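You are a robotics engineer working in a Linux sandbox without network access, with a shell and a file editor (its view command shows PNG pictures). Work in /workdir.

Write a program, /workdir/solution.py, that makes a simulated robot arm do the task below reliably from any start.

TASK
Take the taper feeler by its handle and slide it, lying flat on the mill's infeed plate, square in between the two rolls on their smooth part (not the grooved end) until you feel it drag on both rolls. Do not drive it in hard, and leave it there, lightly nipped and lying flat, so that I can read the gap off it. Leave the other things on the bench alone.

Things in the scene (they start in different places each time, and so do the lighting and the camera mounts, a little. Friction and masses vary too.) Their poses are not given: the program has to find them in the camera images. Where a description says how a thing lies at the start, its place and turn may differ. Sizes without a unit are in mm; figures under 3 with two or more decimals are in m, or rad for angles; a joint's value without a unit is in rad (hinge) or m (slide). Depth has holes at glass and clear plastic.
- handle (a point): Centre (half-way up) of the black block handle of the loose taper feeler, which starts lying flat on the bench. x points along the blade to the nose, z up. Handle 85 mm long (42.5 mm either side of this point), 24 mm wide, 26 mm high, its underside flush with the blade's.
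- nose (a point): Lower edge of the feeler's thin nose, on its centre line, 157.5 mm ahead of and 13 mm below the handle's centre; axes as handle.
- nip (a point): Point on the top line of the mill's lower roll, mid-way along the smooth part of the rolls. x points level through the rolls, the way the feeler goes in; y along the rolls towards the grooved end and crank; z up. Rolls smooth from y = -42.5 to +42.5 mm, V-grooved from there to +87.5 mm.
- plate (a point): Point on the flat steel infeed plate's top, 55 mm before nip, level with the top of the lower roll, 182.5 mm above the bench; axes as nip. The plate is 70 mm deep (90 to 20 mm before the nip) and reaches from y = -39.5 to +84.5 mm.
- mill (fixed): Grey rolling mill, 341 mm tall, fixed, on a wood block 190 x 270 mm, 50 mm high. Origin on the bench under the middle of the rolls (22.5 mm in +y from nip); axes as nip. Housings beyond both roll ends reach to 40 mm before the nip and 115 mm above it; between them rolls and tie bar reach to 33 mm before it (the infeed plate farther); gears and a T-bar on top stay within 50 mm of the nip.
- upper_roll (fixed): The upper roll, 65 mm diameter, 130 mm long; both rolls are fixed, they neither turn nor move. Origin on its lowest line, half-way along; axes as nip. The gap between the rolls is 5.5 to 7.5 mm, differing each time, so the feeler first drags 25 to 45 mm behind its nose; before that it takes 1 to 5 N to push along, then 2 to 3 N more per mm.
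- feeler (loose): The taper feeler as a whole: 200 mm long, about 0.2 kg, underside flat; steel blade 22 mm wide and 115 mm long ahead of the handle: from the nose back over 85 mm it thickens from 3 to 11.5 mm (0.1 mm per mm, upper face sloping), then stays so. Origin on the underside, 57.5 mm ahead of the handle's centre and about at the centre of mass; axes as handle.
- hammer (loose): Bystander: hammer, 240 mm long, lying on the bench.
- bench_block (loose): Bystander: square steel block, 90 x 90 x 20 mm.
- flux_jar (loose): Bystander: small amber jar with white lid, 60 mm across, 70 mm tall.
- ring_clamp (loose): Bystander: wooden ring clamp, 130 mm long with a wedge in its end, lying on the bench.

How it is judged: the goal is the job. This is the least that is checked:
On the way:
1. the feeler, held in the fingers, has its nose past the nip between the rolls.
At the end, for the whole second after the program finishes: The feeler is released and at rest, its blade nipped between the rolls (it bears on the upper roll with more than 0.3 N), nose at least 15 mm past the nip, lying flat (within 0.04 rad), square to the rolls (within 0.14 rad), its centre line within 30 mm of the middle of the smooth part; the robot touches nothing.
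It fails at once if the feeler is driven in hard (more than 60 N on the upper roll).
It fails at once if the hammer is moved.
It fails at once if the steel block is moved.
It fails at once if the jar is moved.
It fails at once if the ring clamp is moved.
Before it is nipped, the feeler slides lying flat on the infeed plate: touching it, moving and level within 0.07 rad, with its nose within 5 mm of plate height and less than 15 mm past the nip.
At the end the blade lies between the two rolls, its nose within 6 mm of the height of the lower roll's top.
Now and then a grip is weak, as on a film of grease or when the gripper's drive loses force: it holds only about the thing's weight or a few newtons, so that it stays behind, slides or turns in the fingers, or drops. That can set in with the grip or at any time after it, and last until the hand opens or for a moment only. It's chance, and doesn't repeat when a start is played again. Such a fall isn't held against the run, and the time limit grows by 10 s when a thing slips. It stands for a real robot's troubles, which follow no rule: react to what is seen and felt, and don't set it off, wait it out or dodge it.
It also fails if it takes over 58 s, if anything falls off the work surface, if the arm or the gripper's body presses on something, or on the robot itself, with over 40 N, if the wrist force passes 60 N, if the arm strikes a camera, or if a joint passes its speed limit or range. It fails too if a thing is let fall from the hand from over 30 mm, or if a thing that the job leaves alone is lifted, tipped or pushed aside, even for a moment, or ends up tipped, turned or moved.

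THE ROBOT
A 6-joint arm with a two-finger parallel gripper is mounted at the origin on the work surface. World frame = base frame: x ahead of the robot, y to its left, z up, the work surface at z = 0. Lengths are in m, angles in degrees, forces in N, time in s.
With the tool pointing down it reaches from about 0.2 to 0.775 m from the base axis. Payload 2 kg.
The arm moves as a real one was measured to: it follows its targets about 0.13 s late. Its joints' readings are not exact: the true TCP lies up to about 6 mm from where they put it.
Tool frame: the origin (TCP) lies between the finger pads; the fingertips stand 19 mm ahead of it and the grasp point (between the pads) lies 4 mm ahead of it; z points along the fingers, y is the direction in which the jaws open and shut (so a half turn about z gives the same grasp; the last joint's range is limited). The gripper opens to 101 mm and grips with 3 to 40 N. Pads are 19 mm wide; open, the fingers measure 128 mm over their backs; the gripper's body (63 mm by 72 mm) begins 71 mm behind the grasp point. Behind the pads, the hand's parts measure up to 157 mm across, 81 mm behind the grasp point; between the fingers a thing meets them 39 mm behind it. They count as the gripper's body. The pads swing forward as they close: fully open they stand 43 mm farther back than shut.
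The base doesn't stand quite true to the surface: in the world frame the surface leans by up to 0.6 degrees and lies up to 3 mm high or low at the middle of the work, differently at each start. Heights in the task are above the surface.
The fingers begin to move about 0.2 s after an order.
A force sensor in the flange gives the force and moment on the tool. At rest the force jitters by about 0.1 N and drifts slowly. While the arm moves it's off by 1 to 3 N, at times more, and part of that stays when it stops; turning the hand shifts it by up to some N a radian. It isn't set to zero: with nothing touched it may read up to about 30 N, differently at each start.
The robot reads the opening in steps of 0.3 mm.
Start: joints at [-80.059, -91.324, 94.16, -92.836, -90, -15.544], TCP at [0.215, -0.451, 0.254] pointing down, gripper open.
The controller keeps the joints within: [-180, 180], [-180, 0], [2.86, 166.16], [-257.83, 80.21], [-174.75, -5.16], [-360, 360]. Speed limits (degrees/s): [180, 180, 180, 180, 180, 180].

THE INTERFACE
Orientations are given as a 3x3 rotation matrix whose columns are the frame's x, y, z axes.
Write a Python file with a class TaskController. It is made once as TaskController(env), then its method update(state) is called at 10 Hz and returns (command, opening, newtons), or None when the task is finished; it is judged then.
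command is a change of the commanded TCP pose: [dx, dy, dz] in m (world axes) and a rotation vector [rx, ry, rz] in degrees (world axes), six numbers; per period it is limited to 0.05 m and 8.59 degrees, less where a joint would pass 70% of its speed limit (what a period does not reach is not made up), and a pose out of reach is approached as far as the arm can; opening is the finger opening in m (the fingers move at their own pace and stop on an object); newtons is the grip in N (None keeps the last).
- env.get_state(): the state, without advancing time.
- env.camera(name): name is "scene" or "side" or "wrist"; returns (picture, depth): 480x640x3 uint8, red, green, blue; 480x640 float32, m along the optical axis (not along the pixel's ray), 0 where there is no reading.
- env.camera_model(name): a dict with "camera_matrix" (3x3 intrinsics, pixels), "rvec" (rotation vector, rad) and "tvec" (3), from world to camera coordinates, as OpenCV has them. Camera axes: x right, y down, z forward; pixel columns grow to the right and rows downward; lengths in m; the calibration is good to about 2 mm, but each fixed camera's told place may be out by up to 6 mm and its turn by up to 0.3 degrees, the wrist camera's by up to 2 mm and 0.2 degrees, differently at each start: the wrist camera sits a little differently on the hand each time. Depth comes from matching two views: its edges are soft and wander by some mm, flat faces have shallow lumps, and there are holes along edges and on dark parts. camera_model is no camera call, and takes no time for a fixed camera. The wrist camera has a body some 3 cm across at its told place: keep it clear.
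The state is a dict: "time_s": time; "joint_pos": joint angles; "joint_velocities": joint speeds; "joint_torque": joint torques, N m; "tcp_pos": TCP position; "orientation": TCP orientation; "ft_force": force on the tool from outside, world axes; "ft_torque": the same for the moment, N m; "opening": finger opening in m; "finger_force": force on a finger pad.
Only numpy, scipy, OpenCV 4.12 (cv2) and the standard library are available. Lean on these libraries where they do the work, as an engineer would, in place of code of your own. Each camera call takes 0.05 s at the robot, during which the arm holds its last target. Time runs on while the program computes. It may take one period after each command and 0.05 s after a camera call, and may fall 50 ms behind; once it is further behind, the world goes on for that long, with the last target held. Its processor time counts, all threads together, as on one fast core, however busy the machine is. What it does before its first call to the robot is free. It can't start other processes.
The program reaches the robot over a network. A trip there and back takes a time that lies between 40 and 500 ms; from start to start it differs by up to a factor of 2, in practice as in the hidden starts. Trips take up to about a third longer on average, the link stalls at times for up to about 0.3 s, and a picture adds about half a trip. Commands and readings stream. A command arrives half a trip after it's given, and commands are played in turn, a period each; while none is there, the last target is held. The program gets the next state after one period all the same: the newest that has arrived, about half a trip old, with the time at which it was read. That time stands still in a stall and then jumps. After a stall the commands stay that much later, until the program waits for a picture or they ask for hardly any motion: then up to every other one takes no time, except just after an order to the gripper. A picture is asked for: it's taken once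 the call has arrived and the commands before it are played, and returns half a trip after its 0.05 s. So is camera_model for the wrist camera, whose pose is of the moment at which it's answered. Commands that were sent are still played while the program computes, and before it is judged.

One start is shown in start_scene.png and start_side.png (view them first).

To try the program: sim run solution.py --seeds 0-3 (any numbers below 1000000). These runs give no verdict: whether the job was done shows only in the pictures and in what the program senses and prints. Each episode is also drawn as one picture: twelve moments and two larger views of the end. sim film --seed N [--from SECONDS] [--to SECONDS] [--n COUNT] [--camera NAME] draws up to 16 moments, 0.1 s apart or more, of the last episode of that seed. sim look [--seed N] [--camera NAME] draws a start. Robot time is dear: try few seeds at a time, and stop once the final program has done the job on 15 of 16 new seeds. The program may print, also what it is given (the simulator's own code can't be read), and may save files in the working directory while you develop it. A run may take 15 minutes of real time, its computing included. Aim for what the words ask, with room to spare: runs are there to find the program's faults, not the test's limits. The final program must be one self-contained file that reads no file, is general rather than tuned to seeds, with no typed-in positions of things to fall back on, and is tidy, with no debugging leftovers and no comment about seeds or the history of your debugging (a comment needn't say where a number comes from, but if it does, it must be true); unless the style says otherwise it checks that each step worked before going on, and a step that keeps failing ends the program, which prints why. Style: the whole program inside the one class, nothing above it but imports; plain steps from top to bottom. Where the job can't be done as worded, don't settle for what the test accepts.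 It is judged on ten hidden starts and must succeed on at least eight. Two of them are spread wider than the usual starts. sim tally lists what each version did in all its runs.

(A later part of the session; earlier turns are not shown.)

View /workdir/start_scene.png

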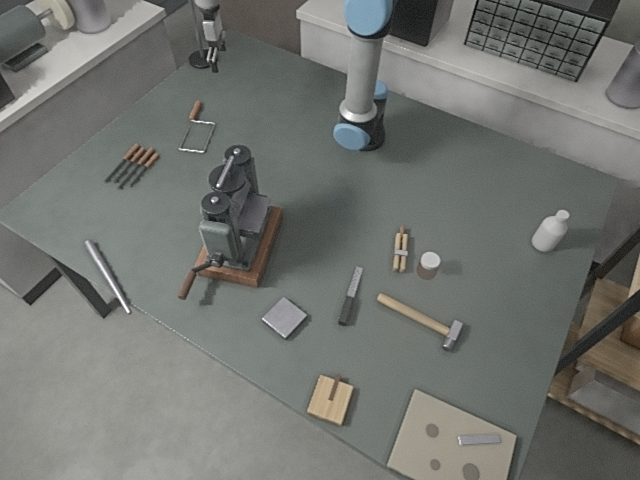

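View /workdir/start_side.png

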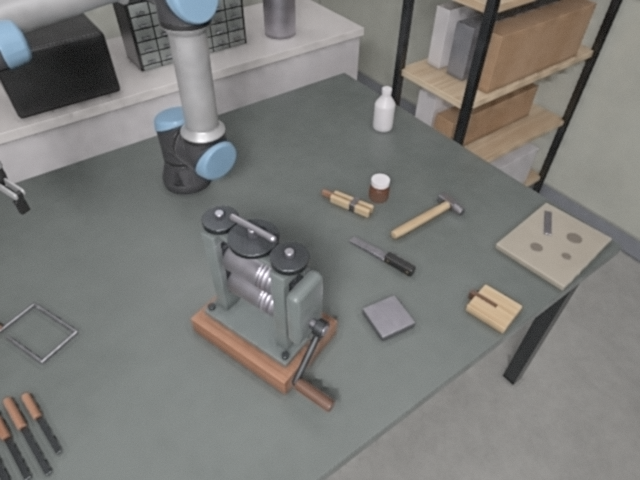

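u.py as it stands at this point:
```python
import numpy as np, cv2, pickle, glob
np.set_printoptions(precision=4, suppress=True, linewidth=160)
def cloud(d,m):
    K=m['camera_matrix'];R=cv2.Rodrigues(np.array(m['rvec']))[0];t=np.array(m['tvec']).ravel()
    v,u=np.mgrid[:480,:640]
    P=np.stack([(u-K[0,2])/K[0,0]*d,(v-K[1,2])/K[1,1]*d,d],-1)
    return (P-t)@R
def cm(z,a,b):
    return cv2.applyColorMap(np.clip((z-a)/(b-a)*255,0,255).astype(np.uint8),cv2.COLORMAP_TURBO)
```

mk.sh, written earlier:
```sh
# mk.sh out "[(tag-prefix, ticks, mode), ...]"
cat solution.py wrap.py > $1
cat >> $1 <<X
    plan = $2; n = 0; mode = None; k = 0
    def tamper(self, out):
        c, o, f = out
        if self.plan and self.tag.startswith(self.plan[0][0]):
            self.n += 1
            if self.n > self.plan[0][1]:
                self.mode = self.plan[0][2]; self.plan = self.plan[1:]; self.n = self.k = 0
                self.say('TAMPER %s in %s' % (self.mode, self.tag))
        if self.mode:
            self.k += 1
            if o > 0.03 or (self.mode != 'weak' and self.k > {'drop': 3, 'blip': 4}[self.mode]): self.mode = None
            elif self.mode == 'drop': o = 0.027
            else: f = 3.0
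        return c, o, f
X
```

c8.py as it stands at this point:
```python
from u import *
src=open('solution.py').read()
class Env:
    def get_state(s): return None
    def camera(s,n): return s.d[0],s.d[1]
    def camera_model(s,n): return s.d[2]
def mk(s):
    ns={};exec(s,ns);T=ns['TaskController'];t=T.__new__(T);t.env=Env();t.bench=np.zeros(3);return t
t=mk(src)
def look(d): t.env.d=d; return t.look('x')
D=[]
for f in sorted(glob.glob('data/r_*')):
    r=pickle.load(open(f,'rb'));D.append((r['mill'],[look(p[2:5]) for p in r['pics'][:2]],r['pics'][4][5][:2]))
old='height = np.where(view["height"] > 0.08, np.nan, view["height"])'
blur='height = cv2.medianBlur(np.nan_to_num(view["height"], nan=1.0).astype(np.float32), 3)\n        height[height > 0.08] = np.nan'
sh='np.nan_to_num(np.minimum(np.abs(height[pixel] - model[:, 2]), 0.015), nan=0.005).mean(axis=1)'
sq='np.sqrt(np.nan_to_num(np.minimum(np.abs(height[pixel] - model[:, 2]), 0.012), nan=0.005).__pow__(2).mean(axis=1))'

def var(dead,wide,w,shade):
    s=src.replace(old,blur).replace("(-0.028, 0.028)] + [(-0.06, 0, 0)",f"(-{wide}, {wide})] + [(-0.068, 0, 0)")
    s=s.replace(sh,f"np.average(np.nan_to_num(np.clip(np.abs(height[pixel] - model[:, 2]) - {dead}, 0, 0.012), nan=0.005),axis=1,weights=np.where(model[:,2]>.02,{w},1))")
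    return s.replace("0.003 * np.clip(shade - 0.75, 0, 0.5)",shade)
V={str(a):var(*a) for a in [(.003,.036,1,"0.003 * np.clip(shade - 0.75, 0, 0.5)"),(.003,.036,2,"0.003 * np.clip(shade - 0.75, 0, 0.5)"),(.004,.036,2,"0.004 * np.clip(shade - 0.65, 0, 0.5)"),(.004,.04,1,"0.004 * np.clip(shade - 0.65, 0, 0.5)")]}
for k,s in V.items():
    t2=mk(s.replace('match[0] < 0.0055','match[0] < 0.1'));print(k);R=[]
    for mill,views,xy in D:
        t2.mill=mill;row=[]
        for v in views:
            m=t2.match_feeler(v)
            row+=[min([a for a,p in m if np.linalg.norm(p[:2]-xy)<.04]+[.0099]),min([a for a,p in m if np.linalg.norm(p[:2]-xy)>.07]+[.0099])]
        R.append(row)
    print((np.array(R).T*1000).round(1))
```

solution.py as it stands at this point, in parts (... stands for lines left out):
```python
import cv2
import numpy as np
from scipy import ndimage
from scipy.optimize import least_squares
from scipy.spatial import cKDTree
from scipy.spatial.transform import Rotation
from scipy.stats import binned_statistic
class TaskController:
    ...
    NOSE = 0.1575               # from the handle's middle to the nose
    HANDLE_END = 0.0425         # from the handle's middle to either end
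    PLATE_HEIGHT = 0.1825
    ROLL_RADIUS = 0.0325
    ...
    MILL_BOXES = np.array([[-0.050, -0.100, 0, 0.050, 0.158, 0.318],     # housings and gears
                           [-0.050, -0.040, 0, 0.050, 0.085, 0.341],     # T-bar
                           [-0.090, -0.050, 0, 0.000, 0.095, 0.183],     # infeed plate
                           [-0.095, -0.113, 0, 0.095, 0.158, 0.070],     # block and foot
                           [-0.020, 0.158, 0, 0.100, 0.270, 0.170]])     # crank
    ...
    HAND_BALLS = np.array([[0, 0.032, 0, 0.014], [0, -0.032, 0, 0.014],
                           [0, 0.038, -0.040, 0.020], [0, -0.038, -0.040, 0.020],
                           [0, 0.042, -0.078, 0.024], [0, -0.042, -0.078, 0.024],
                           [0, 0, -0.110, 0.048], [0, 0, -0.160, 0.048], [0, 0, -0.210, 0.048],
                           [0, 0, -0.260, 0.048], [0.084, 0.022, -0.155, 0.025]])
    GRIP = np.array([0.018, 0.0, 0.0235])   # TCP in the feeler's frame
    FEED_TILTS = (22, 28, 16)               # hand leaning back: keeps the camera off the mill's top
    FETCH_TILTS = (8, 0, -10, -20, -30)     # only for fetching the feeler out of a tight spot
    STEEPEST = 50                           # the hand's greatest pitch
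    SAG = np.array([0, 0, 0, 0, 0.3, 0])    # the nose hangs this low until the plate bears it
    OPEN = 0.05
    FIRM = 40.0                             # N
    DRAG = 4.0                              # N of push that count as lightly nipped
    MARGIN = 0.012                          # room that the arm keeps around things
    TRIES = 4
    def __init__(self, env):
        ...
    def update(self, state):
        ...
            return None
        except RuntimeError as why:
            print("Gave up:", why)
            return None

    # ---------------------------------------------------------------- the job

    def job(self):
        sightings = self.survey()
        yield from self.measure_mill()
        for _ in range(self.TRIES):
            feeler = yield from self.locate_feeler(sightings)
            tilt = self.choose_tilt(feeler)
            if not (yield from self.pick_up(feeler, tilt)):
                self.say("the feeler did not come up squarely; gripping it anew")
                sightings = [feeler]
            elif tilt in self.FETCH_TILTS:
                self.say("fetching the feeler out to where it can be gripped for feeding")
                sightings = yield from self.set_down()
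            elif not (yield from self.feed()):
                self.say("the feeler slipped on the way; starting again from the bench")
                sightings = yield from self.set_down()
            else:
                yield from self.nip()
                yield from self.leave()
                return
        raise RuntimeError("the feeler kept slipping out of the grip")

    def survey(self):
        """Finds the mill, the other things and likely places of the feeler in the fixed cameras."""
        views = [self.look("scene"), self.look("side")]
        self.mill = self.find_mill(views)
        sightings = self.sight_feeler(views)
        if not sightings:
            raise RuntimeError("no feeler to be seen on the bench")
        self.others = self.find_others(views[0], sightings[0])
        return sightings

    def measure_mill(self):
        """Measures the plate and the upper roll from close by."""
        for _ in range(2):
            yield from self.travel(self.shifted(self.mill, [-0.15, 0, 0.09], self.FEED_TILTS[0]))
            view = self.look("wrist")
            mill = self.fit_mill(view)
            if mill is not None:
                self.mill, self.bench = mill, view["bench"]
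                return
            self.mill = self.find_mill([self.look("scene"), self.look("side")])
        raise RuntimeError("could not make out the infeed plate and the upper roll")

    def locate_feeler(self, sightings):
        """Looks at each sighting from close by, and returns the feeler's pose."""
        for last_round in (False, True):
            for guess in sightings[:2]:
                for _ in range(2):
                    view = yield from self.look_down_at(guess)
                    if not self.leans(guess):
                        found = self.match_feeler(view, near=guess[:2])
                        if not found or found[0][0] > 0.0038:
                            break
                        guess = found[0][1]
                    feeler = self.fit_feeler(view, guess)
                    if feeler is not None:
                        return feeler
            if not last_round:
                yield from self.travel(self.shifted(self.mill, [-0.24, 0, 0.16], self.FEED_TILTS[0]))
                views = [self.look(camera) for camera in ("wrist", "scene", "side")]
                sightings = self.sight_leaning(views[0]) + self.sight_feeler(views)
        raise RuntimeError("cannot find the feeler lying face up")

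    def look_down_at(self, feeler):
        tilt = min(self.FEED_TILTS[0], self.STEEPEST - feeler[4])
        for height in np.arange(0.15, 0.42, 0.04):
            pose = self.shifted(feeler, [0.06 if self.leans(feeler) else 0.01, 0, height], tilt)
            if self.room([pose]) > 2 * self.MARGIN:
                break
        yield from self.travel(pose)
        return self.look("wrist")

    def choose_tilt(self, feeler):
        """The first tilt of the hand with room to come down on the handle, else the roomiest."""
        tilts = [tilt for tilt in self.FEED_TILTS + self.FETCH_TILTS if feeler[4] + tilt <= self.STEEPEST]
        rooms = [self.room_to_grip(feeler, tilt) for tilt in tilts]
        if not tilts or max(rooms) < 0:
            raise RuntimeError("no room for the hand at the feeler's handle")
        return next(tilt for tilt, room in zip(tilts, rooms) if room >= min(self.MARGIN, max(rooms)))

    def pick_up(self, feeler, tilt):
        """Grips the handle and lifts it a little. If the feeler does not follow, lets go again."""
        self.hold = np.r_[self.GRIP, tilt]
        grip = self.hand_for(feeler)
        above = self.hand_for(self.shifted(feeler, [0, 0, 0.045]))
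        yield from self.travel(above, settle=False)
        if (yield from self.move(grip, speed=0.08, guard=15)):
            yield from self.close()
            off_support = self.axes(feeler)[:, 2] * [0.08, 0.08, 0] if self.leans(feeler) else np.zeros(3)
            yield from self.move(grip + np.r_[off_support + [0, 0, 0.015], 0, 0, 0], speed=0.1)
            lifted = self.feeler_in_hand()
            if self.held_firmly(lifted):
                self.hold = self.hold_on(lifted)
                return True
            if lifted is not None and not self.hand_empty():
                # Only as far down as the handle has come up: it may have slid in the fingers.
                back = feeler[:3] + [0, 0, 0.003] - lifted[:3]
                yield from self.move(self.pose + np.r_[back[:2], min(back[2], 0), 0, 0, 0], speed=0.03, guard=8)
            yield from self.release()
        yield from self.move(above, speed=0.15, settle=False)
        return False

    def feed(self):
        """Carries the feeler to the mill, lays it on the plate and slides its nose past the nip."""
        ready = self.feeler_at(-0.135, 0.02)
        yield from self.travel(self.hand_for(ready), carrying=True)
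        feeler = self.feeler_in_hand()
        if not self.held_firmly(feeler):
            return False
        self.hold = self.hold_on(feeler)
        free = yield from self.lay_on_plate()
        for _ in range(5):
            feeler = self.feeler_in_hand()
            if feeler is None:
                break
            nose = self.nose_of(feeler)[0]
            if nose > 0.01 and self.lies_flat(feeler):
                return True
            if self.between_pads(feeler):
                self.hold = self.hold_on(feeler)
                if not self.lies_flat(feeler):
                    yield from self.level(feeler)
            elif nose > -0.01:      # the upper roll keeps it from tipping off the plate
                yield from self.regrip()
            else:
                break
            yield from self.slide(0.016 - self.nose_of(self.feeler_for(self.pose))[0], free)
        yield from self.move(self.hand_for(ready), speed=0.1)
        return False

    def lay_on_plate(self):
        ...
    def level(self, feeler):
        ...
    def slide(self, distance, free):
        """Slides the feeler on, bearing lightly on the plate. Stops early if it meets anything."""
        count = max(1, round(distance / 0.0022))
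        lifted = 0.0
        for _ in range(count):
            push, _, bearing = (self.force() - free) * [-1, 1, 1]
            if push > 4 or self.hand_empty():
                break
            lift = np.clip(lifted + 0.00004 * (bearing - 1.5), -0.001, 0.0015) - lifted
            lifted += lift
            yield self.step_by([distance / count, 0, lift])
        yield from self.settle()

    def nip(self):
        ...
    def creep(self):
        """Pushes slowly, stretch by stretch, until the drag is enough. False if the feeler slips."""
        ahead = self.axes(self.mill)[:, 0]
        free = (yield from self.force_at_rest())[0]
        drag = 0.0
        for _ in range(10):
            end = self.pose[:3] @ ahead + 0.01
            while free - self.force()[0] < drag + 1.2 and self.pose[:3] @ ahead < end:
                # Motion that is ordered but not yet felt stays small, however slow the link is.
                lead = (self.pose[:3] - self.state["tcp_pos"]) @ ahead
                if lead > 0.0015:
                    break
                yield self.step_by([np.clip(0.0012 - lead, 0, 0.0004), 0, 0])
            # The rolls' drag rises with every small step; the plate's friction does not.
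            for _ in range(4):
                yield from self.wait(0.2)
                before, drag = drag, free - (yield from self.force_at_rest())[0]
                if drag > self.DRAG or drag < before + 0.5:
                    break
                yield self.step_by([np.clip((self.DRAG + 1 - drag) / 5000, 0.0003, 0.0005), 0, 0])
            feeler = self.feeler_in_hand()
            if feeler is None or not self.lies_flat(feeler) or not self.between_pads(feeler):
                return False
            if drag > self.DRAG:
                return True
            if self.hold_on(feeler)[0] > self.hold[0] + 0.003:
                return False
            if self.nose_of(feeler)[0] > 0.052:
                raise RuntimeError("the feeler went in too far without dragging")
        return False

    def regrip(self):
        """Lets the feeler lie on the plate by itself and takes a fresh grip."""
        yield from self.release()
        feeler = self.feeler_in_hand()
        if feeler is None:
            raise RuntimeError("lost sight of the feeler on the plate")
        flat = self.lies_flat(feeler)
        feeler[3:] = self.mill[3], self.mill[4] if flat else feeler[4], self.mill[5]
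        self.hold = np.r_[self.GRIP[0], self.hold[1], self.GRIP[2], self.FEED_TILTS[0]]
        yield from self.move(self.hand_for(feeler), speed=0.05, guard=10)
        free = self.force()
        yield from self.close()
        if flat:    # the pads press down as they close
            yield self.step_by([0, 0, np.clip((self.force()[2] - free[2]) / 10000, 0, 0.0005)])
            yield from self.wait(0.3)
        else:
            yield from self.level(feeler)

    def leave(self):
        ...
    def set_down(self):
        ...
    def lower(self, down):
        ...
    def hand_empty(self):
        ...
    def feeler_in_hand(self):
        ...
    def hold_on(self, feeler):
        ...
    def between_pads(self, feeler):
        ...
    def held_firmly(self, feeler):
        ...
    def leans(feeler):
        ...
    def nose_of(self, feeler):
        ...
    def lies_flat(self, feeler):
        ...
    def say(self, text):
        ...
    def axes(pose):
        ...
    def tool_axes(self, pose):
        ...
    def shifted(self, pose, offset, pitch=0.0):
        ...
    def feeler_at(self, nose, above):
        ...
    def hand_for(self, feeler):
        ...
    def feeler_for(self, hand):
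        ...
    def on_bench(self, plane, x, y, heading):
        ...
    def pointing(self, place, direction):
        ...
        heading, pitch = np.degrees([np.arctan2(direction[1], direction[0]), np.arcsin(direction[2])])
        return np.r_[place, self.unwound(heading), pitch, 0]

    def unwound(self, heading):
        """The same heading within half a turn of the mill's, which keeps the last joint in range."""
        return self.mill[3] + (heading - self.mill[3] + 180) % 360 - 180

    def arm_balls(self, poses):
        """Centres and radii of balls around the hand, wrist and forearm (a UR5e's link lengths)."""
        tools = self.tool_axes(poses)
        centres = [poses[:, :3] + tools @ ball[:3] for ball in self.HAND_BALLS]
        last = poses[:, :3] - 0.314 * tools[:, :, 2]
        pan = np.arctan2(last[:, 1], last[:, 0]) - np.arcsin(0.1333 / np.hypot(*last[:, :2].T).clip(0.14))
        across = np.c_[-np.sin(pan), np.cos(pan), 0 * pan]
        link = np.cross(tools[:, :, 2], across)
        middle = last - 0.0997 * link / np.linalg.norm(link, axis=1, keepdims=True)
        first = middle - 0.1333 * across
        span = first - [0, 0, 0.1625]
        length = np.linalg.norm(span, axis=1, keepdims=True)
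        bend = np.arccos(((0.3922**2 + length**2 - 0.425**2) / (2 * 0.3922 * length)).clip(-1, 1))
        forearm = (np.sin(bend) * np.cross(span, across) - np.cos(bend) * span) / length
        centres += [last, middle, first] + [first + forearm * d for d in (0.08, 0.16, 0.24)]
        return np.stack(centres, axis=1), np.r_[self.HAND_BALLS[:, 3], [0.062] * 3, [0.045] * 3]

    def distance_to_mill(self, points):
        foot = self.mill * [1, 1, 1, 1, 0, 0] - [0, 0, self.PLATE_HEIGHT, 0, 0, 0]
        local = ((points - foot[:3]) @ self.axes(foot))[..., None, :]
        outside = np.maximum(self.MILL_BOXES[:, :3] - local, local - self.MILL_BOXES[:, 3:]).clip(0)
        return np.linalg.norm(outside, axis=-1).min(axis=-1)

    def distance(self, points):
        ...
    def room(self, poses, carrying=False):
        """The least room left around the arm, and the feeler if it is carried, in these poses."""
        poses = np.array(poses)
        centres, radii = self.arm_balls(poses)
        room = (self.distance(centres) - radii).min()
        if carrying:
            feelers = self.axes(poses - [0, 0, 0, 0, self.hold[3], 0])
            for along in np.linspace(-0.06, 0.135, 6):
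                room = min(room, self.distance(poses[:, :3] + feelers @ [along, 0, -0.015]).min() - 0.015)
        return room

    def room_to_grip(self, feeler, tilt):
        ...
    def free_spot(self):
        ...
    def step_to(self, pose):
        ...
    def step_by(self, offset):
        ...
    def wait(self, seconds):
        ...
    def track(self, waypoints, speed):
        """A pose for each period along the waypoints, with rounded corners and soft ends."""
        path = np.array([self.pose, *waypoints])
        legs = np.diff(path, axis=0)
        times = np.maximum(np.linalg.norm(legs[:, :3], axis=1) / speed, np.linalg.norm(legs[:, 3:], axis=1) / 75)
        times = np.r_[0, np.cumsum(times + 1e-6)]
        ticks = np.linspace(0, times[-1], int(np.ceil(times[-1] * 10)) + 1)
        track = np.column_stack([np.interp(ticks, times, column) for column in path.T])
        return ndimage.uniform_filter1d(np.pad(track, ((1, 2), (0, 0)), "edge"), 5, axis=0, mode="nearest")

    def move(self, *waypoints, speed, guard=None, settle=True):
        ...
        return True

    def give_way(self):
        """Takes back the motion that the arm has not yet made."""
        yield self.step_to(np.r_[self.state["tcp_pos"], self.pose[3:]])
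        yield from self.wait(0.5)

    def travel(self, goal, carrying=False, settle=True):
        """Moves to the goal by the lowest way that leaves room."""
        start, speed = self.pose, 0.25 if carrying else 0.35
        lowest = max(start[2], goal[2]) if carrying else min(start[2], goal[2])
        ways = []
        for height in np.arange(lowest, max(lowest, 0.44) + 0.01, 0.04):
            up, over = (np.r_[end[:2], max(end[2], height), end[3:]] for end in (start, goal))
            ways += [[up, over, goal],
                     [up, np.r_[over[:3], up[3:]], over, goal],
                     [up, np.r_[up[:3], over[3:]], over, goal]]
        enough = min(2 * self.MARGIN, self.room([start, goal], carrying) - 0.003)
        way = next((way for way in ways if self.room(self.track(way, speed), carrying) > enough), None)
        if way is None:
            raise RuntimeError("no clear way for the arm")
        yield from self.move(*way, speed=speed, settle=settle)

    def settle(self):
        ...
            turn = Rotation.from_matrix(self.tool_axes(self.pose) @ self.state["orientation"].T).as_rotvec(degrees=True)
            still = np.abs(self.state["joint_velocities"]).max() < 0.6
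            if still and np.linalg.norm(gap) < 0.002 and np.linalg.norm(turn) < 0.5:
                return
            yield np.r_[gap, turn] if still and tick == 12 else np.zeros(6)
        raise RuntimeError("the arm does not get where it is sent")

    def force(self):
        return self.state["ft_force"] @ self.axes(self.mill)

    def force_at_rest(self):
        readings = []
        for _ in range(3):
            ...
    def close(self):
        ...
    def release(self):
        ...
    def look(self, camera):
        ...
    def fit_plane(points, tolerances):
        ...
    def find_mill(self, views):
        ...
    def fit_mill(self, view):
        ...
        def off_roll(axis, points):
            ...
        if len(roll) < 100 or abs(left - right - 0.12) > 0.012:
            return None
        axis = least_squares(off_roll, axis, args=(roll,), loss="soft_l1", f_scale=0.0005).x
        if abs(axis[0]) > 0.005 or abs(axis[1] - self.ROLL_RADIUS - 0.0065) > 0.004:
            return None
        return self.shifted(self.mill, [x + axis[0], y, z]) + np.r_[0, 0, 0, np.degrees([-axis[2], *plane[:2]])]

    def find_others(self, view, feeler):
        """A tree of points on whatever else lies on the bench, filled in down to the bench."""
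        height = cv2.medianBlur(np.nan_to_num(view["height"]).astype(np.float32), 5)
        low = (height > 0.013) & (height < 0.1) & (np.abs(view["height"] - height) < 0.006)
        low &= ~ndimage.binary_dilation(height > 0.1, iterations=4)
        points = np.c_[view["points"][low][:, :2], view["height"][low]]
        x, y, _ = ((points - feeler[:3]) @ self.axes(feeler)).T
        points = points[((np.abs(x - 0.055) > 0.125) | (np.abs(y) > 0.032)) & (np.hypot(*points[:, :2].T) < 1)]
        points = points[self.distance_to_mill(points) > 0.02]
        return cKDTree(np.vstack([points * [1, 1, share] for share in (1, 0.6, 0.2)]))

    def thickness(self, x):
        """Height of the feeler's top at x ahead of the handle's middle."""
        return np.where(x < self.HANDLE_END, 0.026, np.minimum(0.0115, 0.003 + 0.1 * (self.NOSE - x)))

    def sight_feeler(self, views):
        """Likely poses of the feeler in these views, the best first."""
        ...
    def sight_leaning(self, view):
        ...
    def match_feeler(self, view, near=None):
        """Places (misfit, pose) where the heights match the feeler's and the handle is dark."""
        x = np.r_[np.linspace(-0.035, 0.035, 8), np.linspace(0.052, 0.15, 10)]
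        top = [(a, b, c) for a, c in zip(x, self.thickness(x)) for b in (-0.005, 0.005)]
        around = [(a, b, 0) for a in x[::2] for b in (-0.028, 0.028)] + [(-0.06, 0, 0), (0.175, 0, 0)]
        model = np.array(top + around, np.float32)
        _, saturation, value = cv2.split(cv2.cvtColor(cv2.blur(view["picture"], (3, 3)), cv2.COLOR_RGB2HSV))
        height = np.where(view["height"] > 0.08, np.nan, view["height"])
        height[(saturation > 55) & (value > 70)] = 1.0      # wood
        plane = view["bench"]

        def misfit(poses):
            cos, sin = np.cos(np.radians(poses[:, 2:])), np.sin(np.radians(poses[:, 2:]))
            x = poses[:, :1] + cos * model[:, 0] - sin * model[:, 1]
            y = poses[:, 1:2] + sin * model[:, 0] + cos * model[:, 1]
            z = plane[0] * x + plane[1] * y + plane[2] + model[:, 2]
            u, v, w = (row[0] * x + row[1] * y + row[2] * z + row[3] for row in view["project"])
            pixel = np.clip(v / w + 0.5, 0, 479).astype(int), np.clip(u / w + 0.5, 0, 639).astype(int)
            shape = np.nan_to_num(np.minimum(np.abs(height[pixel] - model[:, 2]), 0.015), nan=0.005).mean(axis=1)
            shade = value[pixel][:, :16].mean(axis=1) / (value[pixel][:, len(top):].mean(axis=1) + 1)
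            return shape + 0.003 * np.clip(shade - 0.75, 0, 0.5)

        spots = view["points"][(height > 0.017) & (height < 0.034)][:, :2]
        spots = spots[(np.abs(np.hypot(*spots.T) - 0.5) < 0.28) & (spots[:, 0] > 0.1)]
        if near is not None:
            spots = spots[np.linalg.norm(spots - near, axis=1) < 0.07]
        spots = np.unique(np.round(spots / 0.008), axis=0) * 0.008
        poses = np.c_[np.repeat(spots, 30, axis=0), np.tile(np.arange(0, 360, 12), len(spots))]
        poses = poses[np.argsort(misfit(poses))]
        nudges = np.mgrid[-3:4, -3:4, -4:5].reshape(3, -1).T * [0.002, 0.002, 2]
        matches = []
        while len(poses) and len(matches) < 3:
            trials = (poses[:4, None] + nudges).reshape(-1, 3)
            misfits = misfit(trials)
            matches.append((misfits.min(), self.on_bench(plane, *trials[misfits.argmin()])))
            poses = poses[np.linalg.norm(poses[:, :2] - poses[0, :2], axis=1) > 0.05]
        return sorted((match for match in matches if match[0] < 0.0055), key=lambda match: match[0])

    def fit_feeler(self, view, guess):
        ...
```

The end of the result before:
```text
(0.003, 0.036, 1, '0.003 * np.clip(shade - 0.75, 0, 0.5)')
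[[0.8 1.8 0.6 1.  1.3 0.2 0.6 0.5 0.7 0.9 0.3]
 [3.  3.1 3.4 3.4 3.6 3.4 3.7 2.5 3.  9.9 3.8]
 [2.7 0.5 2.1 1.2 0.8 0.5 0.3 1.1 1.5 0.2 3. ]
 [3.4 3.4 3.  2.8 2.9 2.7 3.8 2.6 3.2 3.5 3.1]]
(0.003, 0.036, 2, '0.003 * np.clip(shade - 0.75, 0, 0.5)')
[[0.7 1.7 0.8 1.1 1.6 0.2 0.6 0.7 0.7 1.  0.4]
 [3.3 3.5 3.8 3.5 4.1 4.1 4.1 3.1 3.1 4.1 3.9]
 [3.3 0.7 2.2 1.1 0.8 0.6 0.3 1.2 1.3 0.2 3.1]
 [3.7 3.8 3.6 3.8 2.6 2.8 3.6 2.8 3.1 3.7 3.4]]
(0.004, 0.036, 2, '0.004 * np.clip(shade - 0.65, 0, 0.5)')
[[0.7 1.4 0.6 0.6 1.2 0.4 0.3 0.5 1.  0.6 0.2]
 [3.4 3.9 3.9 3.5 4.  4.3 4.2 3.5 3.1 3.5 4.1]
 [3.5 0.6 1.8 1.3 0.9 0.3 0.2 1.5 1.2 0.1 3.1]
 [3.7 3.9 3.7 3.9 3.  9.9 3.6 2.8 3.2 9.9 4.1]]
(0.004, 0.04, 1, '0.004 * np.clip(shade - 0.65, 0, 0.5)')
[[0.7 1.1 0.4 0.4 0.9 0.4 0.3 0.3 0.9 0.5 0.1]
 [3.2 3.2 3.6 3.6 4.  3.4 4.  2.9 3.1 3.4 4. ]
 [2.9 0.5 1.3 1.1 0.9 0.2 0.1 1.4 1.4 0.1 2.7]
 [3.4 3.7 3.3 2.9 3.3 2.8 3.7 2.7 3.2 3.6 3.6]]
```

```bash
cd /workdir; python3 - <<'E'
s=open('solution.py').read()
def cut(a,b,new):
    global s
    i=s.index(a);j=s.index(b);s=s[:i]+new+s[j:]
def rep(a,b):
    global s
    assert s.count(a)==1,a
    s=s.replace(a,b)
rep('height = np.where(view["height"] > 0.08, np.nan, view["height"])','height = cv2.medianBlur(np.nan_to_num(view["height"], nan=1.0).astype(np.float32), 3)\n        height[height > 0.08] = np.nan      # hidden or no reading')
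rep("(-0.028, 0.028)] + [(-0.06, 0, 0)","(-0.04, 0.04)] + [(-0.068, 0, 0)")
rep("            shape = np.nan_to_num(np.minimum(np.abs(height[pixel] - model[:, 2]), 0.015), nan=0.005).mean(axis=1)\n",
"            errors = np.clip(np.abs(height[pixel] - model[:, 2]) - 0.004, 0, 0.012)     # beyond the depth noise\n")
rep("return shape + 0.003 * np.clip(shade - 0.75, 0, 0.5)","return np.nan_to_num(errors, nan=0.005).mean(axis=1) + 0.004 * np.clip(shade - 0.65, 0, 0.5)")
rep("match[0] < 0.0055","match[0] < 0.003")
cut("    def job(self):","    def measure_mill(",'''    def job(self):
        views = [self.look("scene"), self.look("side")]
        self.mill = self.find_mill(views)
        self.others = self.find_others(views[0])
        sightings = self.sight_feeler(views)
        yield from self.measure_mill()
        feeler = yield from self.locate_feeler(sightings)
        self.others = self.others_without(feeler)
        for _ in range(self.TRIES):
            tilt = self.choose_tilt(feeler)
            if not (yield from self.pick_up(feeler, tilt)):
                self.say("the feeler did not come up with the hand; gripping it anew")
                sightings = [feeler]
            elif tilt in self.FETCH_TILTS:
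                self.say("fetching the feeler out to where it can be gripped for feeding")
                sightings = yield from self.set_down()
            elif not (yield from self.feed()):
                self.say("the feeler slipped on the way; starting again from the bench")
                sightings = yield from self.set_down()
            else:
                yield from self.nip()
                yield from self.leave()
                return
            feeler = yield from self.locate_feeler(sightings)
        raise RuntimeError("the feeler kept slipping out of the grip")

''')
cut("    def locate_feeler(","    def look_down_at(",'''    def locate_feeler(self, sightings):
        """The feeler's pose: at one of the sightings, or else wherever all cameras now show it."""
        feeler = yield from self.inspect(sightings)
        if feeler is None:
            yield from self.travel(self.shifted(self.mill, [-0.24, 0, 0.16], self.FEED_TILTS[0]))
            views = [self.look(camera) for camera in ("wrist", "scene", "side")]
            feeler = yield from self.inspect(self.sight_leaning(views[0]) + self.sight_feeler(views))
        if feeler is None:
            raise RuntimeError("cannot find the feeler lying face up")
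        return feeler

    def inspect(self, sightings):
        """Looks at the sightings from close by until one proves to be the feeler on the bench."""
        for guess in sightings[:3]:
            for _ in range(2):
                view = yield from self.look_down_at(guess)
                if not self.leans(guess):
                    matches = self.match_feeler(view, near=guess[:2])
                    if not matches:
                        break
                    guess = matches[0][1]
                feeler = self.fit_feeler(view, guess)
                if feeler is not None:
                    heel = self.shifted(feeler, [-self.HANDLE_END, 0, 0])
                    if abs(heel[2] - view["bench"] @ [heel[0], heel[1], 1]) < 0.006:
                        return feeler
                if not self.leans(guess):
                    guess[3] = self.unwound(self.pose[3] + 180)     # the hand may be hiding the blade
        return None

''')
cut("    def find_others(","    def thickness(",'''    def find_others(self, view):
        """A tree of points on whatever lies on the bench, filled in down to the bench."""
        height = cv2.medianBlur(np.nan_to_num(view["height"]).astype(np.float32), 5)
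        low = (height > 0.013) & (height < 0.1) & (np.abs(view["height"] - height) < 0.006)
        low &= ~ndimage.binary_dilation(height > 0.1, iterations=4)
        points = np.c_[view["points"][low][:, :2], view["height"][low]]
        points = points[(np.hypot(*points[:, :2].T) < 1) & (self.distance_to_mill(points) > 0.02)]
        return cKDTree(np.vstack([points * [1, 1, share] for share in (1, 0.6, 0.2)]))

    def others_without(self, feeler):
        x, y, z = ((self.others.data - feeler[:3]) @ self.axes(feeler)).T
        return cKDTree(self.others.data[(np.abs(x - 0.05) > 0.125) | (np.abs(y) > 0.038) | (z > 0.045)])

''')
open('solution.py','w').write(s)
E
sh mk.sh d4.py "[('feed/slide',4,'drop')]"; sh mk.sh d5.py "[('pick_up/move',16,'drop')]"; sh mk.sh d6.py "[('nip/creep',12,'drop')]"
sed 's/return next(tilt for tilt, room in zip(tilts, rooms) if room >= min(self.MARGIN, max(rooms)))/self.nn = getattr(self,"nn",0)+1; return -20 if self.nn==1 else tilts[0]/' solution.py | cat - wrap.py > d7.py
sim run d4.py --seeds 16-17; sim run d5.py --seeds 18; sim run d6.py --seeds 19; sim run d7.py --seeds 8
```

```text
seed 16: stopped at 58.00 s: out of time (58.0 s, 0.18 s of it while the program computed)
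  peaks (forces smoothed over 0.04 s; joint_speed as a share of its limit): {'wrist_N': 5.76, 'joint_speed': 0.52}
  printed:
      6.0 s: feeler [   0.566    0.312    0.008 -170.396   -0.374    0.   ] mill [  0.49   -0.111   0.191 -67.789   0.235   0.082] tilt 22 room 0.072
     10.0 s:    [pick_up] hold [17.8 -1.4 24.  22.2] nose [-398.6   76.3 -169. ] pitch -0.76 F37
     13.2 s:    [feed] hold [17.4 -0.5 23.9 22.2] nose [-134.7   -1.6   19.8] pitch -0.06 F37
     16.4 s:    [feed] hold [17.8 -0.5 23.9 21.8] nose [-45.3  -0.8   0.1] pitch 0.16 F37
     16.8 s: TAMPER drop in feed/slide
     18.0 s:    [feed] None F0
     19.9 s: the feeler slipped on the way; starting again from the bench
     24.4 s: feeler [  0.434   0.022   0.046 -66.246  69.335   0.   ] mill [  0.49   -0.111   0.191 -67.789   0.235   0.082] tilt -20 room 0.050
     28.8 s:    [pick_up] hold [ 16.9  -2.8  24.6 -20.1] nose [-162.3   -4.2   18.1] pitch 69.16 F36
     28.8 s: fetching the feeler out to where it can be gripped for feeding
     31.3 s:    [set_down] hold [ 16.9  -0.8  24.8 -20. ] nose [-181.5   -1.7  -25.3] pitch -0.29 F36
     36.4 s: feeler [  0.36    0.206   0.007 -67.832   0.127   0.   ] mill [  0.49   -0.111   0.191 -67.789   0.235   0.082] tilt 22 room 0.191
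     40.5 s:    [pick_up] hold [16.9 -1.4 24.3 22.2] nose [-185.5   -2.  -169.2] pitch -0.33 F35
     42.4 s:    [feed] hold [17.  -0.2 24.2 22.2] nose [-135.2   -1.6   19.8] pitch -0.03 F35
     45.9 s:    [feed] hold [17.4 -0.5 24.2 21.6] nose [-45.1  -0.5   0.2] pitch 0.36 F36
     49.2 s:    [feed] hold [17.4 -0.4 24.3 21.9] nose [15.9 -0.5  0.2] pitch 0.07 F36
     52.8 s:    [nip] hold [17.2 -1.8 24.3 21.9] nose [26.4 -3.   0.3] pitch 0.09 F36
     56.1 s:    [nip] hold [17.4 -0.7 24.2 21.9] nose [36.6 -1.4  0.3] pitch 0.06 F36
     57.9 s:    [nip] hold [17.4 -0.5 24.2 21.9] nose [41.1 -1.   0.2] pitch 0.04 F36
seed 17: ran (45.18 s, 0.35 s of it while the program computed)
  peaks (forces smoothed over 0.04 s; joint_speed as a share of its limit): {'wrist_N': 5.85, 'joint_speed': 0.47}
  printed:
      4.8 s: feeler [ 0.494  0.076  0.007 -6.082  0.593  0.   ] mill [  0.656  -0.182   0.188 -66.956  -0.185   0.486] tilt 22 room 0.150
      8.8 s:    [pick_up] hold [18.2 -0.2 24.3 22.2] nose [-223.8   87.5 -168.2] pitch 0.55 F35
     11.5 s:    [feed] hold [18.2 -0.6 24.3 22.2] nose [-135.1   -0.5   19.8] pitch 0.02 F35
     14.6 s:    [feed] hold [18.3 -0.5 24.3 21.8] nose [-44.9  -0.7   0.1] pitch 0.10 F36
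     15.0 s: TAMPER drop in feed/slide
     16.4 s:    [feed] None F0
     18.3 s: the feeler slipped on the way; starting again from the bench
     22.8 s: feeler [  0.558   0.054   0.007 -65.996  -0.183   0.   ] mill [  0.656  -0.182   0.188 -66.956  -0.185   0.486] tilt 22 room 0.103
     26.7 s:    [pick_up] hold [17.9 -0.3 24.3 22.2] nose [ -97.9    2.4 -168.8] pitch -0.16 F36
     28.6 s:    [feed] hold [17.8 -1.6 24.2 22.2] nose [-134.9   -1.5   19.7] pitch -0.03 F36
     31.9 s:    [feed] hold [17.9 -1.6 24.3 21.8] nose [-44.9  -2.8   0.2] pitch 0.13 F36
     35.0 s:    [feed] hold [18.1 -2.9 24.3 21.8] nose [15.8 -5.3  0.3] pitch 0.11 F36
     38.5 s:    [nip] hold [17.8 -0.9 24.3 21.8] nose [26.1 -2.7  0.2] pitch 0.07 F36
     41.4 s:    [nip] hold [18.2 -0.7 24.2 21.9] nose [31.7 -2.4  0.2] pitch 0.03 F36
     42.5 s: the rolls drag with 5.0 N
     43.9 s: done: nose 31.8 mm past the nip and -0.8 mm off the middle, skew 0.5 deg, pitch 0.1 deg
    /workdir/data/r_656_181.pkl
seed 16 drawn, picture: /workdir/pics/film_22_16.png
seed 17 drawn, picture: /workdir/pics/film_22_17.png
2 run
seed 18: ran (37.23 s, 0.27 s of it while the program computed)
  peaks (forces smoothed over 0.04 s; joint_speed as a share of its limit): {'wrist_N': 6.26, 'joint_speed': 0.35}
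  printed:
      5.8 s: feeler [  0.49    0.297   0.008 -96.265  -0.439   0.   ] mill [  0.608  -0.049   0.191 -76.726  -0.009   0.773] tilt 22 room 0.053
      8.9 s: TAMPER drop in pick_up/move
      9.8 s:    [pick_up] hold [17.8 -1.2 39.2 22. ] nose [-216.7  -92.4 -183.2] pitch -0.39 F35
     11.5 s: the feeler did not come up with the hand; gripping it anew
     12.8 s: feeler [  0.487   0.298   0.008 -96.057  -0.4     0.   ] mill [  0.608  -0.049   0.191 -76.726  -0.009   0.773] tilt 22 room 0.055
     16.7 s:    [pick_up] hold [17.4 -0.5 24.4 22.2] nose [-217.2  -93.8 -169.4] pitch -0.61 F36
     18.8 s:    [feed] hold [17.3  0.2 24.4 22.3] nose [-135.    -1.    19.7] pitch -0.04 F36
     22.1 s:    [feed] hold [17.4 -0.1 24.4 21.8] nose [-44.9  -0.5   0. ] pitch 0.16 F36
     25.4 s:    [feed] hold [17.  -1.5 24.4 21.9] nose [16.3 -2.1  0.2] pitch 0.06 F36
     28.9 s:    [nip] hold [17.3 -0.3 24.4 21.9] nose [26.3 -0.7  0.2] pitch 0.06 F36
     33.4 s:    [nip] hold [17.3 -0.1 24.4 22. ] nose [36.9 -0.5  0.1] pitch -0.00 F37
     34.5 s: the rolls drag with 4.8 N
     35.9 s: done: nose 36.0 mm past the nip and 0.3 mm off the middle, skew 0.4 deg, pitch 0.0 deg
    /workdir/data/r_608_49.pkl
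seed 18 drawn, picture: /workdir/pics/film_23_18.png
1 run
seed 19: ran (32.16 s, 0.24 s of it while the program computed)
  peaks (forces smoothed over 0.04 s; joint_speed as a share of its limit): {'wrist_N': 7.84, 'joint_speed': 0.34}
  printed:
      6.2 s: feeler [  0.375   0.366   0.004 -51.137   0.094   0.   ] mill [  0.625  -0.13    0.186 -77.516  -0.028   0.707] tilt 22 room 0.039
     10.1 s:    [pick_up] hold [17.4 -1.7 23.8 22.3] nose [-396.   -69.6 -168. ] pitch -0.18 F36
     13.0 s:    [feed] hold [17.3 -2.3 23.8 22.3] nose [-135.1   -3.    19.7] pitch -0.02 F35
     16.2 s:    [feed] hold [17.4 -1.5 23.8 21.9] nose [-45.   -2.8   0.2] pitch 0.08 F36
     19.5 s:    [feed] hold [17.7 -2.9 23.8 22. ] nose [15.6 -4.4  0.2] pitch 0.03 F36
     20.7 s: TAMPER drop in nip/creep
     23.1 s:    [nip] hold [18.6 -1.5 24.3 22. ] nose [24.9 -3.   0.1] pitch 0.07 F36
     26.4 s:    [nip] hold [19.  -2.3 24.4 22. ] nose [34.7 -4.   0.1] pitch 0.07 F36
     28.3 s:    [nip] hold [19.  -1.4 24.3 22. ] nose [38.9 -2.6 -0. ] pitch 0.00 F37
     29.4 s: the rolls drag with 6.2 N
     30.8 s: done: nose 38.8 mm past the nip and -1.6 mm off the middle, skew 0.0 deg, pitch -0.0 deg
    /workdir/data/r_625_129.pkl
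seed 19 drawn, picture: /workdir/pics/film_24_19.png
1 run
seed 8: ran (41.07 s, 0.31 s of it while the program computed)
  peaks (forces smoothed over 0.04 s; joint_speed as a share of its limit): {'wrist_N': 7.38, 'joint_speed': 0.46}
  printed:
      6.2 s: feeler [ 0.425  0.195  0.004 51.626  0.121  0.   ] mill [  0.472  -0.012   0.187 -52.868   0.162  -0.003] tilt -20 room 0.020
     10.5 s:    [pick_up] hold [ 15.7  -1.1  23.2 -19.8] nose [-233.   242.2 -166.9] pitch -0.23 F35
     10.5 s: fetching the feeler out to where it can be gripped for feeding
     13.8 s:    [set_down] hold [ 15.6  -1.   23.1 -19.8] nose [-180.1   59.7  -19.6] pitch -0.14 F35
     18.9 s: feeler [  0.314   0.296   0.004 -52.513  -0.096   0.   ] mill [  0.472  -0.012   0.187 -52.868   0.162  -0.003] tilt 22 room 0.028
     22.8 s:    [pick_up] hold [17.8 -1.8 24.1 22.2] nose [-183.6   59.5 -168.6] pitch -0.49 F35
     24.8 s:    [feed] hold [17.8 -1.1 24.1 22.2] nose [-135.    -2.3   19.8] pitch -0.02 F35
     28.1 s:    [feed] hold [17.8 -0.6 24.1 21.8] nose [-44.9  -1.2   0.2] pitch 0.12 F36
     31.3 s:    [feed] hold [17.8 -0.6 24.  22. ] nose [15.9 -1.1  0. ] pitch -0.09 F36
     34.8 s:    [nip] hold [17.8 -1.  24.  22. ] nose [25.9 -2.3  0. ] pitch -0.10 F36
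     37.3 s:    [nip] hold [17.7 -2.2 24.1 22. ] nose [32.8 -4.3  0.1] pitch -0.07 F36
     38.4 s: the rolls drag with 6.4 N
     39.8 s: done: nose 32.5 mm past the nip and -0.8 mm off the middle, skew 0.2 deg, pitch -0.2 deg
    /workdir/data/r_471_11.pkl
seed 8 drawn, picture: /workdir/pics/film_25_8.png
1 run
```

```bash
cd /workdir; python3 - <<'E'
s=open('solution.py').read()
def cut(a,b,new):
    global s
    i=s.index(a);j=s.index(b);s=s[:i]+new+s[j:]
def rep(a,b):
    global s
    assert s.count(a)==1,a
    s=s.replace(a,b)
cut("    def look_down_at(","    def choose_tilt(",'''    def look_down_at(self, feeler):
        ahead = 0.06 if self.leans(feeler) else 0.01
        poses = [self.shifted(feeler, [ahead, 0, height], min(tilt, self.STEEPEST - feeler[4]))
                 for height in np.arange(0.15, 0.42, 0.04) for tilt in (self.FEED_TILTS[0], 5)]
        yield from self.travel(max(poses, key=lambda pose: min(self.room([pose]), 2 * self.MARGIN)))
        return self.look("wrist")

''')
rep("yield from self.travel(above, settle=False)","yield from self.travel(above)")
rep('''            if push > 4 or self.hand_empty():
                break
''','''            if push > 4 or self.hand_empty():
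                yield from self.give_way()
                return
''')
rep("yield from self.move(self.hand_for(ready), speed=0.1)","yield from self.move(self.hand_for(ready), speed=0.12, settle=False)")
cut("        ahead = self.axes(self.mill)[:, 0]\n        free","            feeler = self.feeler_in_hand()\n            if feeler is None or not self.lies_flat",'''        free = (yield from self.force_at_rest())[0]
        slack = self.lead()
        drag = 0.0
        for _ in range(10):
            for _ in range(30):
                if free - self.force()[0] > drag + 1.2:
                    drag = yield from self.firm_up(free, drag)
                    break
                # Motion that is ordered but not yet felt stays small, however slow the link is.
                yield self.step_by([np.clip(0.0012 + slack - self.lead(), 0, 0.0004), 0, 0])
''')
rep("    def regrip(self):",'''    def firm_up(self, free, drag):
        """Small steps while each raises the drag, which the plate's friction does not. Returns it."""
        for _ in range(5):
            yield from self.wait(0.2)
            before, drag = drag, free - (yield from self.force_at_rest())[0]
            if drag > self.DRAG or drag < before + 0.5:
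                break
            yield self.step_by([np.clip((self.DRAG + 1 - drag) / 5000, 0.0003, 0.0005), 0, 0])
        return drag

    def regrip(self):''')
rep("self.GRIP[0], self.hold[1], self.GRIP[2]","self.GRIP[0], self.hold_on(feeler)[1], self.GRIP[2]")
cut("    def arm_balls(","    def distance_to_mill(",'''    def wrist(self, poses):
        """The centre of the last wrist joint and the base joint's angle in rad (a UR5e's lengths)."""
        last = poses[:, :3] - 0.314 * self.tool_axes(poses)[:, :, 2]
        return last, np.arctan2(last[:, 1], last[:, 0]) - np.arcsin(0.1333 / np.hypot(*last[:, :2].T).clip(0.14))

    def arm_balls(self, poses):
        """Centres and radii of balls around hand, wrist and forearm, and the reach left to spare."""
        tools = self.tool_axes(poses)
        last, pan = self.wrist(poses)
        across = np.c_[-np.sin(pan), np.cos(pan), 0 * pan]
        link = np.cross(tools[:, :, 2], across)
        middle = last - 0.0997 * link / np.linalg.norm(link, axis=1, keepdims=True)
        first = middle - 0.1333 * across
        span = first - [0, 0, 0.1625]
        length = np.linalg.norm(span, axis=1, keepdims=True)
        bend = np.arccos(((0.3922**2 + length**2 - 0.425**2) / (2 * 0.3922 * length)).clip(-1, 1))
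        forearm = (np.sin(bend) * np.cross(span, across) - np.cos(bend) * span) / length
        centres = [poses[:, :3] + tools @ ball[:3] for ball in self.HAND_BALLS]
        centres += [last, middle, first] + [first + forearm * along for along in (0.08, 0.16, 0.24)]
        spare = min(0.805 - length.max(), np.hypot(*last[:, :2].T).min() - 0.15)
        return np.stack(centres, axis=1), np.r_[self.HAND_BALLS[:, 3], [0.062] * 3, [0.045] * 3], spare

''')
rep('''        centres, radii = self.arm_balls(poses)
        room = (self.distance(centres) - radii).min()''','''        centres, radii, spare = self.arm_balls(poses)
        room = min(spare, (self.distance(centres) - radii).min())''')
cut("        path = np.array([self.pose, *waypoints])","        ticks = np",'''        corners = [self.pose, *waypoints]
        path = np.vstack([np.linspace(a, b, 10) for a, b in zip(corners, corners[1:])])
        legs, pans = np.diff(path, axis=0), np.degrees(np.diff(self.wrist(path)[1]))
        times = np.max([np.linalg.norm(legs[:, :3], axis=1) / speed, np.linalg.norm(legs[:, 3:], axis=1) / 75,
                        np.abs(pans) / 80, np.abs(legs[:, 3] - pans) / 95], axis=0)
        times = np.r_[0, np.cumsum(times + 1e-6)]
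''')
rep("def travel(self, goal, carrying=False, settle=True):","def travel(self, goal, carrying=False):")
cut("        yield from self.move(*way","    def force(self)",'''        yield from self.move(*way, speed=speed, settle=False)
        for _ in range(3):
            if (yield from self.settle()):
                return
            if np.abs(self.state["joint_velocities"]).max() < 0.6:
                yield self.shortfall()      # what the joints' speed limit cut from the commands
        raise RuntimeError("the arm does not get where it is sent")

    def settle(self):
        """Waits for the arm to come to rest, and returns whether it has arrived."""
        for _ in range(12):
            gap, turn = np.linalg.norm(self.shortfall().reshape(2, 3), axis=1)
            if gap < 0.002 and turn < 0.5 and np.abs(self.state["joint_velocities"]).max() < 0.6:
                return True
            yield np.zeros(6)
        return False

    def shortfall(self):
        """The command that leads from where the hand is to where it was sent."""
        turn = Rotation.from_matrix(self.tool_axes(self.pose) @ self.state["orientation"].T)
        return np.r_[self.pose[:3] - self.state["tcp_pos"], turn.as_rotvec(degrees=True)]

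    def lead(self):
        return self.shortfall()[:3] @ self.axes(self.mill)[:, 0]

''')
open('solution.py','w').write(s)
E
cat > c9.py <<'E'
from u import *
import time,collections
from solution import TaskController as T
from scipy.spatial import cKDTree
from scipy.spatial.transform import Rotation
rng=np.random.default_rng(1);C=collections.Counter();worst=[];tm=0
for i in range(250):
    t=T.__new__(T);t.bench=np.zeros(3)
    r,a=rng.uniform(.44,.72),rng.uniform(-32,3)
    t.mill=np.r_[r*np.cos(np.radians(a)),r*np.sin(np.radians(a)),.1825,rng.uniform(-92,-38),0,0]
    r,a=rng.uniform(.45,.68),np.radians(rng.uniform(5,45));h=rng.uniform(0,360)
    f=t.on_bench(t.bench,r*np.cos(a),r*np.sin(a),h);f=t.shifted(f,[-.0575,0,0])
    if t.distance_to_mill(np.array([t.shifted(f,[x,0,0])[:3] for x in(-.04,.05,.16)])).min()<.05: continue
    t.others=cKDTree(np.array([[.4,.46,.07],[.78,.15,.02],[.7,.3,.02],[.7,.4,.02]]))
    t.pose=np.r_[.215,-.451,.254,-64.5,0,0];t.hold=None
    P=[]
    def run(g):
        try:
            while 1:
                next(g);P.append(t.pose.copy())
                t.state=dict(tcp_pos=t.pose[:3],orientation=t.tool_axes(t.pose),joint_velocities=np.zeros(6),ft_force=np.zeros(3))
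        except StopIteration: pass
    t.state=dict(ft_force=np.zeros(3));t.look=lambda n:None
    t0=time.process_time()
    try:
        run(t.travel(t.shifted(t.mill,[-.15,0,.09],22)));run(t.look_down_at(f));tilt=t.choose_tilt(f);C[tilt]+=1
        t.hold=np.r_[t.GRIP,tilt];run(t.travel(t.hand_for(t.shifted(f,[0,0,.045]))));run(t.move(t.hand_for(f),speed=.08));run(t.move(t.hand_for(f)+[0,0,.015,0,0,0],speed=.08))
        if tilt>10: run(t.travel(t.hand_for(t.feeler_at(-.135,.02)),True))
        sp=t.free_spot();d=t.shifted(sp,t.GRIP,tilt);run(t.travel(np.r_[d[:2],max(t.pose[2],.19),d[3:]],True))
        worst.append((t.room(P),len(P)/10,time.process_time()-t0))
    except RuntimeError as e: C[str(e)]+=1;print(e,t.mill,f)
print(C);w=np.array(worst);print(np.percentile(w,[0,2,10,50,90,100],axis=0))
E
OMP_NUM_THREADS=1 python3 c9.py
```

```text
no clear way for the arm [  0.5297  -0.1357   0.1825 -91.097    0.       0.    ] [   0.419     0.3344    0.     -257.2325    0.        0.    ]
no clear way for the arm [  0.5639  -0.2422   0.1825 -70.4383   0.       0.    ] [   0.6222    0.3727    0.     -149.4122    0.        0.    ]
no room for the hand at the feeler's handle [  0.5204   0.0155   0.1825 -77.7425   0.       0.    ] [  0.4405   0.4807   0.     -85.4042   0.       0.    ]
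no clear way for the arm [  0.5614  -0.0149   0.1825 -71.2783   0.       0.    ] [ 0.413   0.323   0.     83.8085  0.      0.    ]
no clear way for the arm [  0.7114  -0.0333   0.1825 -91.4716   0.       0.    ] [  0.4469   0.3044   0.     -40.3205   0.       0.    ]
no clear way for the arm [  0.4823  -0.2505   0.1825 -67.3336   0.       0.    ] [   0.6442    0.3528    0.     -152.4314    0.        0.    ]
no clear way for the arm [  0.5883  -0.1738   0.1825 -88.6164   0.       0.    ] [   0.4315    0.2867    0.     -251.0365    0.        0.    ]
no clear way for the arm [  0.4471  -0.2597   0.1825 -58.4072   0.       0.    ] [   0.4669    0.4543    0.     -143.6303    0.        0.    ]
no clear way for the arm [  0.4734  -0.2105   0.1825 -51.6993   0.       0.    ] [   0.7025    0.1882    0.     -155.6014    0.        0.    ]
no clear way for the arm [  0.6999  -0.099    0.1825 -53.6082   0.       0.    ] [   0.7053    0.2001    0.     -142.7304    0.        0.    ]
no clear way for the arm [  0.527   -0.0869   0.1825 -64.0731   0.       0.    ] [   0.7099    0.1967    0.     -161.4605    0.        0.    ]
no clear way for the arm [  0.6417  -0.0937   0.1825 -67.8879   0.       0.    ] [  0.4083   0.4549   0.     -56.912    0.       0.    ]
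Counter({22: 196, 'no clear way for the arm': 11, -10: 6, 16: 5, 8: 4, 0: 3, -20: 2, 28: 1, "no room for the hand at the feeler's handle": 1, -30: 1})
[[-0.0237  7.8     0.1108]
 [ 0.0126  8.014   0.1173]
 [ 0.0191  8.5     0.1254]
 [ 0.035   9.7     0.1537]
 [ 0.06   11.2     0.2276]
 [ 0.086  13.3     0.3202]]
```

```bash
cd /workdir; python3 - <<'E'
s=open('solution.py').read()
i=s.index("        enough = min(2");j=s.index("        yield from self.move(*way")
s=s[:i]+'''        at_ends = self.room([start, goal], carrying) - 0.003
        best, way = -np.inf, None
        for candidate in ways:
            room = self.room(self.track(candidate, speed), carrying)
            if room > best + 0.001:
                best, way = room, candidate
            if best > min(2 * self.MARGIN, at_ends):
                break
        if best < min(0, at_ends):
            raise RuntimeError("no clear way for the arm")
'''+s[j:]
open('solution.py','w').write(s)
c=open('c9.py').read()
c=c.replace("        worst.append(","        if t.room(P)<.008: k=np.argmin([t.room([p]) for p in P]);print('tight',t.room(P),k,len(P),P[k],f,tilt)\n        worst.append(")
c=c.replace("    t.pose=np.r_[.215","    if t.distance(np.array([t.shifted(f,[x,0,.04])[:3] for x in(-.04,0,.05,.1,.16)])).min()<.045: continue\n    t.pose=np.r_[.215")
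open('c9.py','w').write(c)
E
OMP_NUM_THREADS=1 python3 c9.py
```

```text
tight 0.0013565112337432517 74 99 [   0.6039    0.3563    0.2011 -147.7645   22.        0.    ] [   0.6222    0.3727    0.     -149.4122    0.        0.    ] 22
tight -0.023705094675490285 93 105 [  0.2083  -0.0235   0.226  -38.4489  22.       0.    ] [ 0.4199  0.3768  0.     17.8142  0.      0.    ] 22
no room for the hand at the feeler's handle [  0.5204   0.0155   0.1825 -77.7425   0.       0.    ] [  0.4405   0.4807   0.     -85.4042   0.       0.    ]
tight 0.00407846355364383 73 103 [   0.6782    0.1771    0.2021 -153.4718   22.        0.    ] [   0.7025    0.1882    0.     -155.6014    0.        0.    ] 22
tight 0.002609969198942408 70 92 [   0.6872    0.1876    0.2007 -140.5171   22.        0.    ] [   0.7053    0.2001    0.     -142.7304    0.        0.    ] 22
tight -0.009501053785479496 92 104 [  0.2201  -0.0536   0.226  -45.223   22.       0.    ] [  0.4599   0.2852   0.     -76.5871   0.       0.    ] 22
tight 0.006020652493092471 85 97 [  0.2444  -0.0884   0.226  -41.0165  22.       0.    ] [  0.5446   0.2546   0.     -44.9905   0.       0.    ] 22
no clear way for the arm [  0.527   -0.0869   0.1825 -64.0731   0.       0.    ] [   0.7099    0.1967    0.     -161.4605    0.        0.    ]
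Counter({22: 188, -10: 6, 16: 5, 8: 3, 0: 3, -20: 2, 28: 1, "no room for the hand at the feeler's handle": 1, -30: 1, 'no clear way for the arm': 1})
[[-0.0237  7.8     0.1154]
 [ 0.0044  8.014   0.1228]
 [ 0.0183  8.5     0.1366]
 [ 0.0343  9.7     0.1942]
 [ 0.0596 11.2     0.2415]
 [ 0.086  13.3     0.4311]]
```

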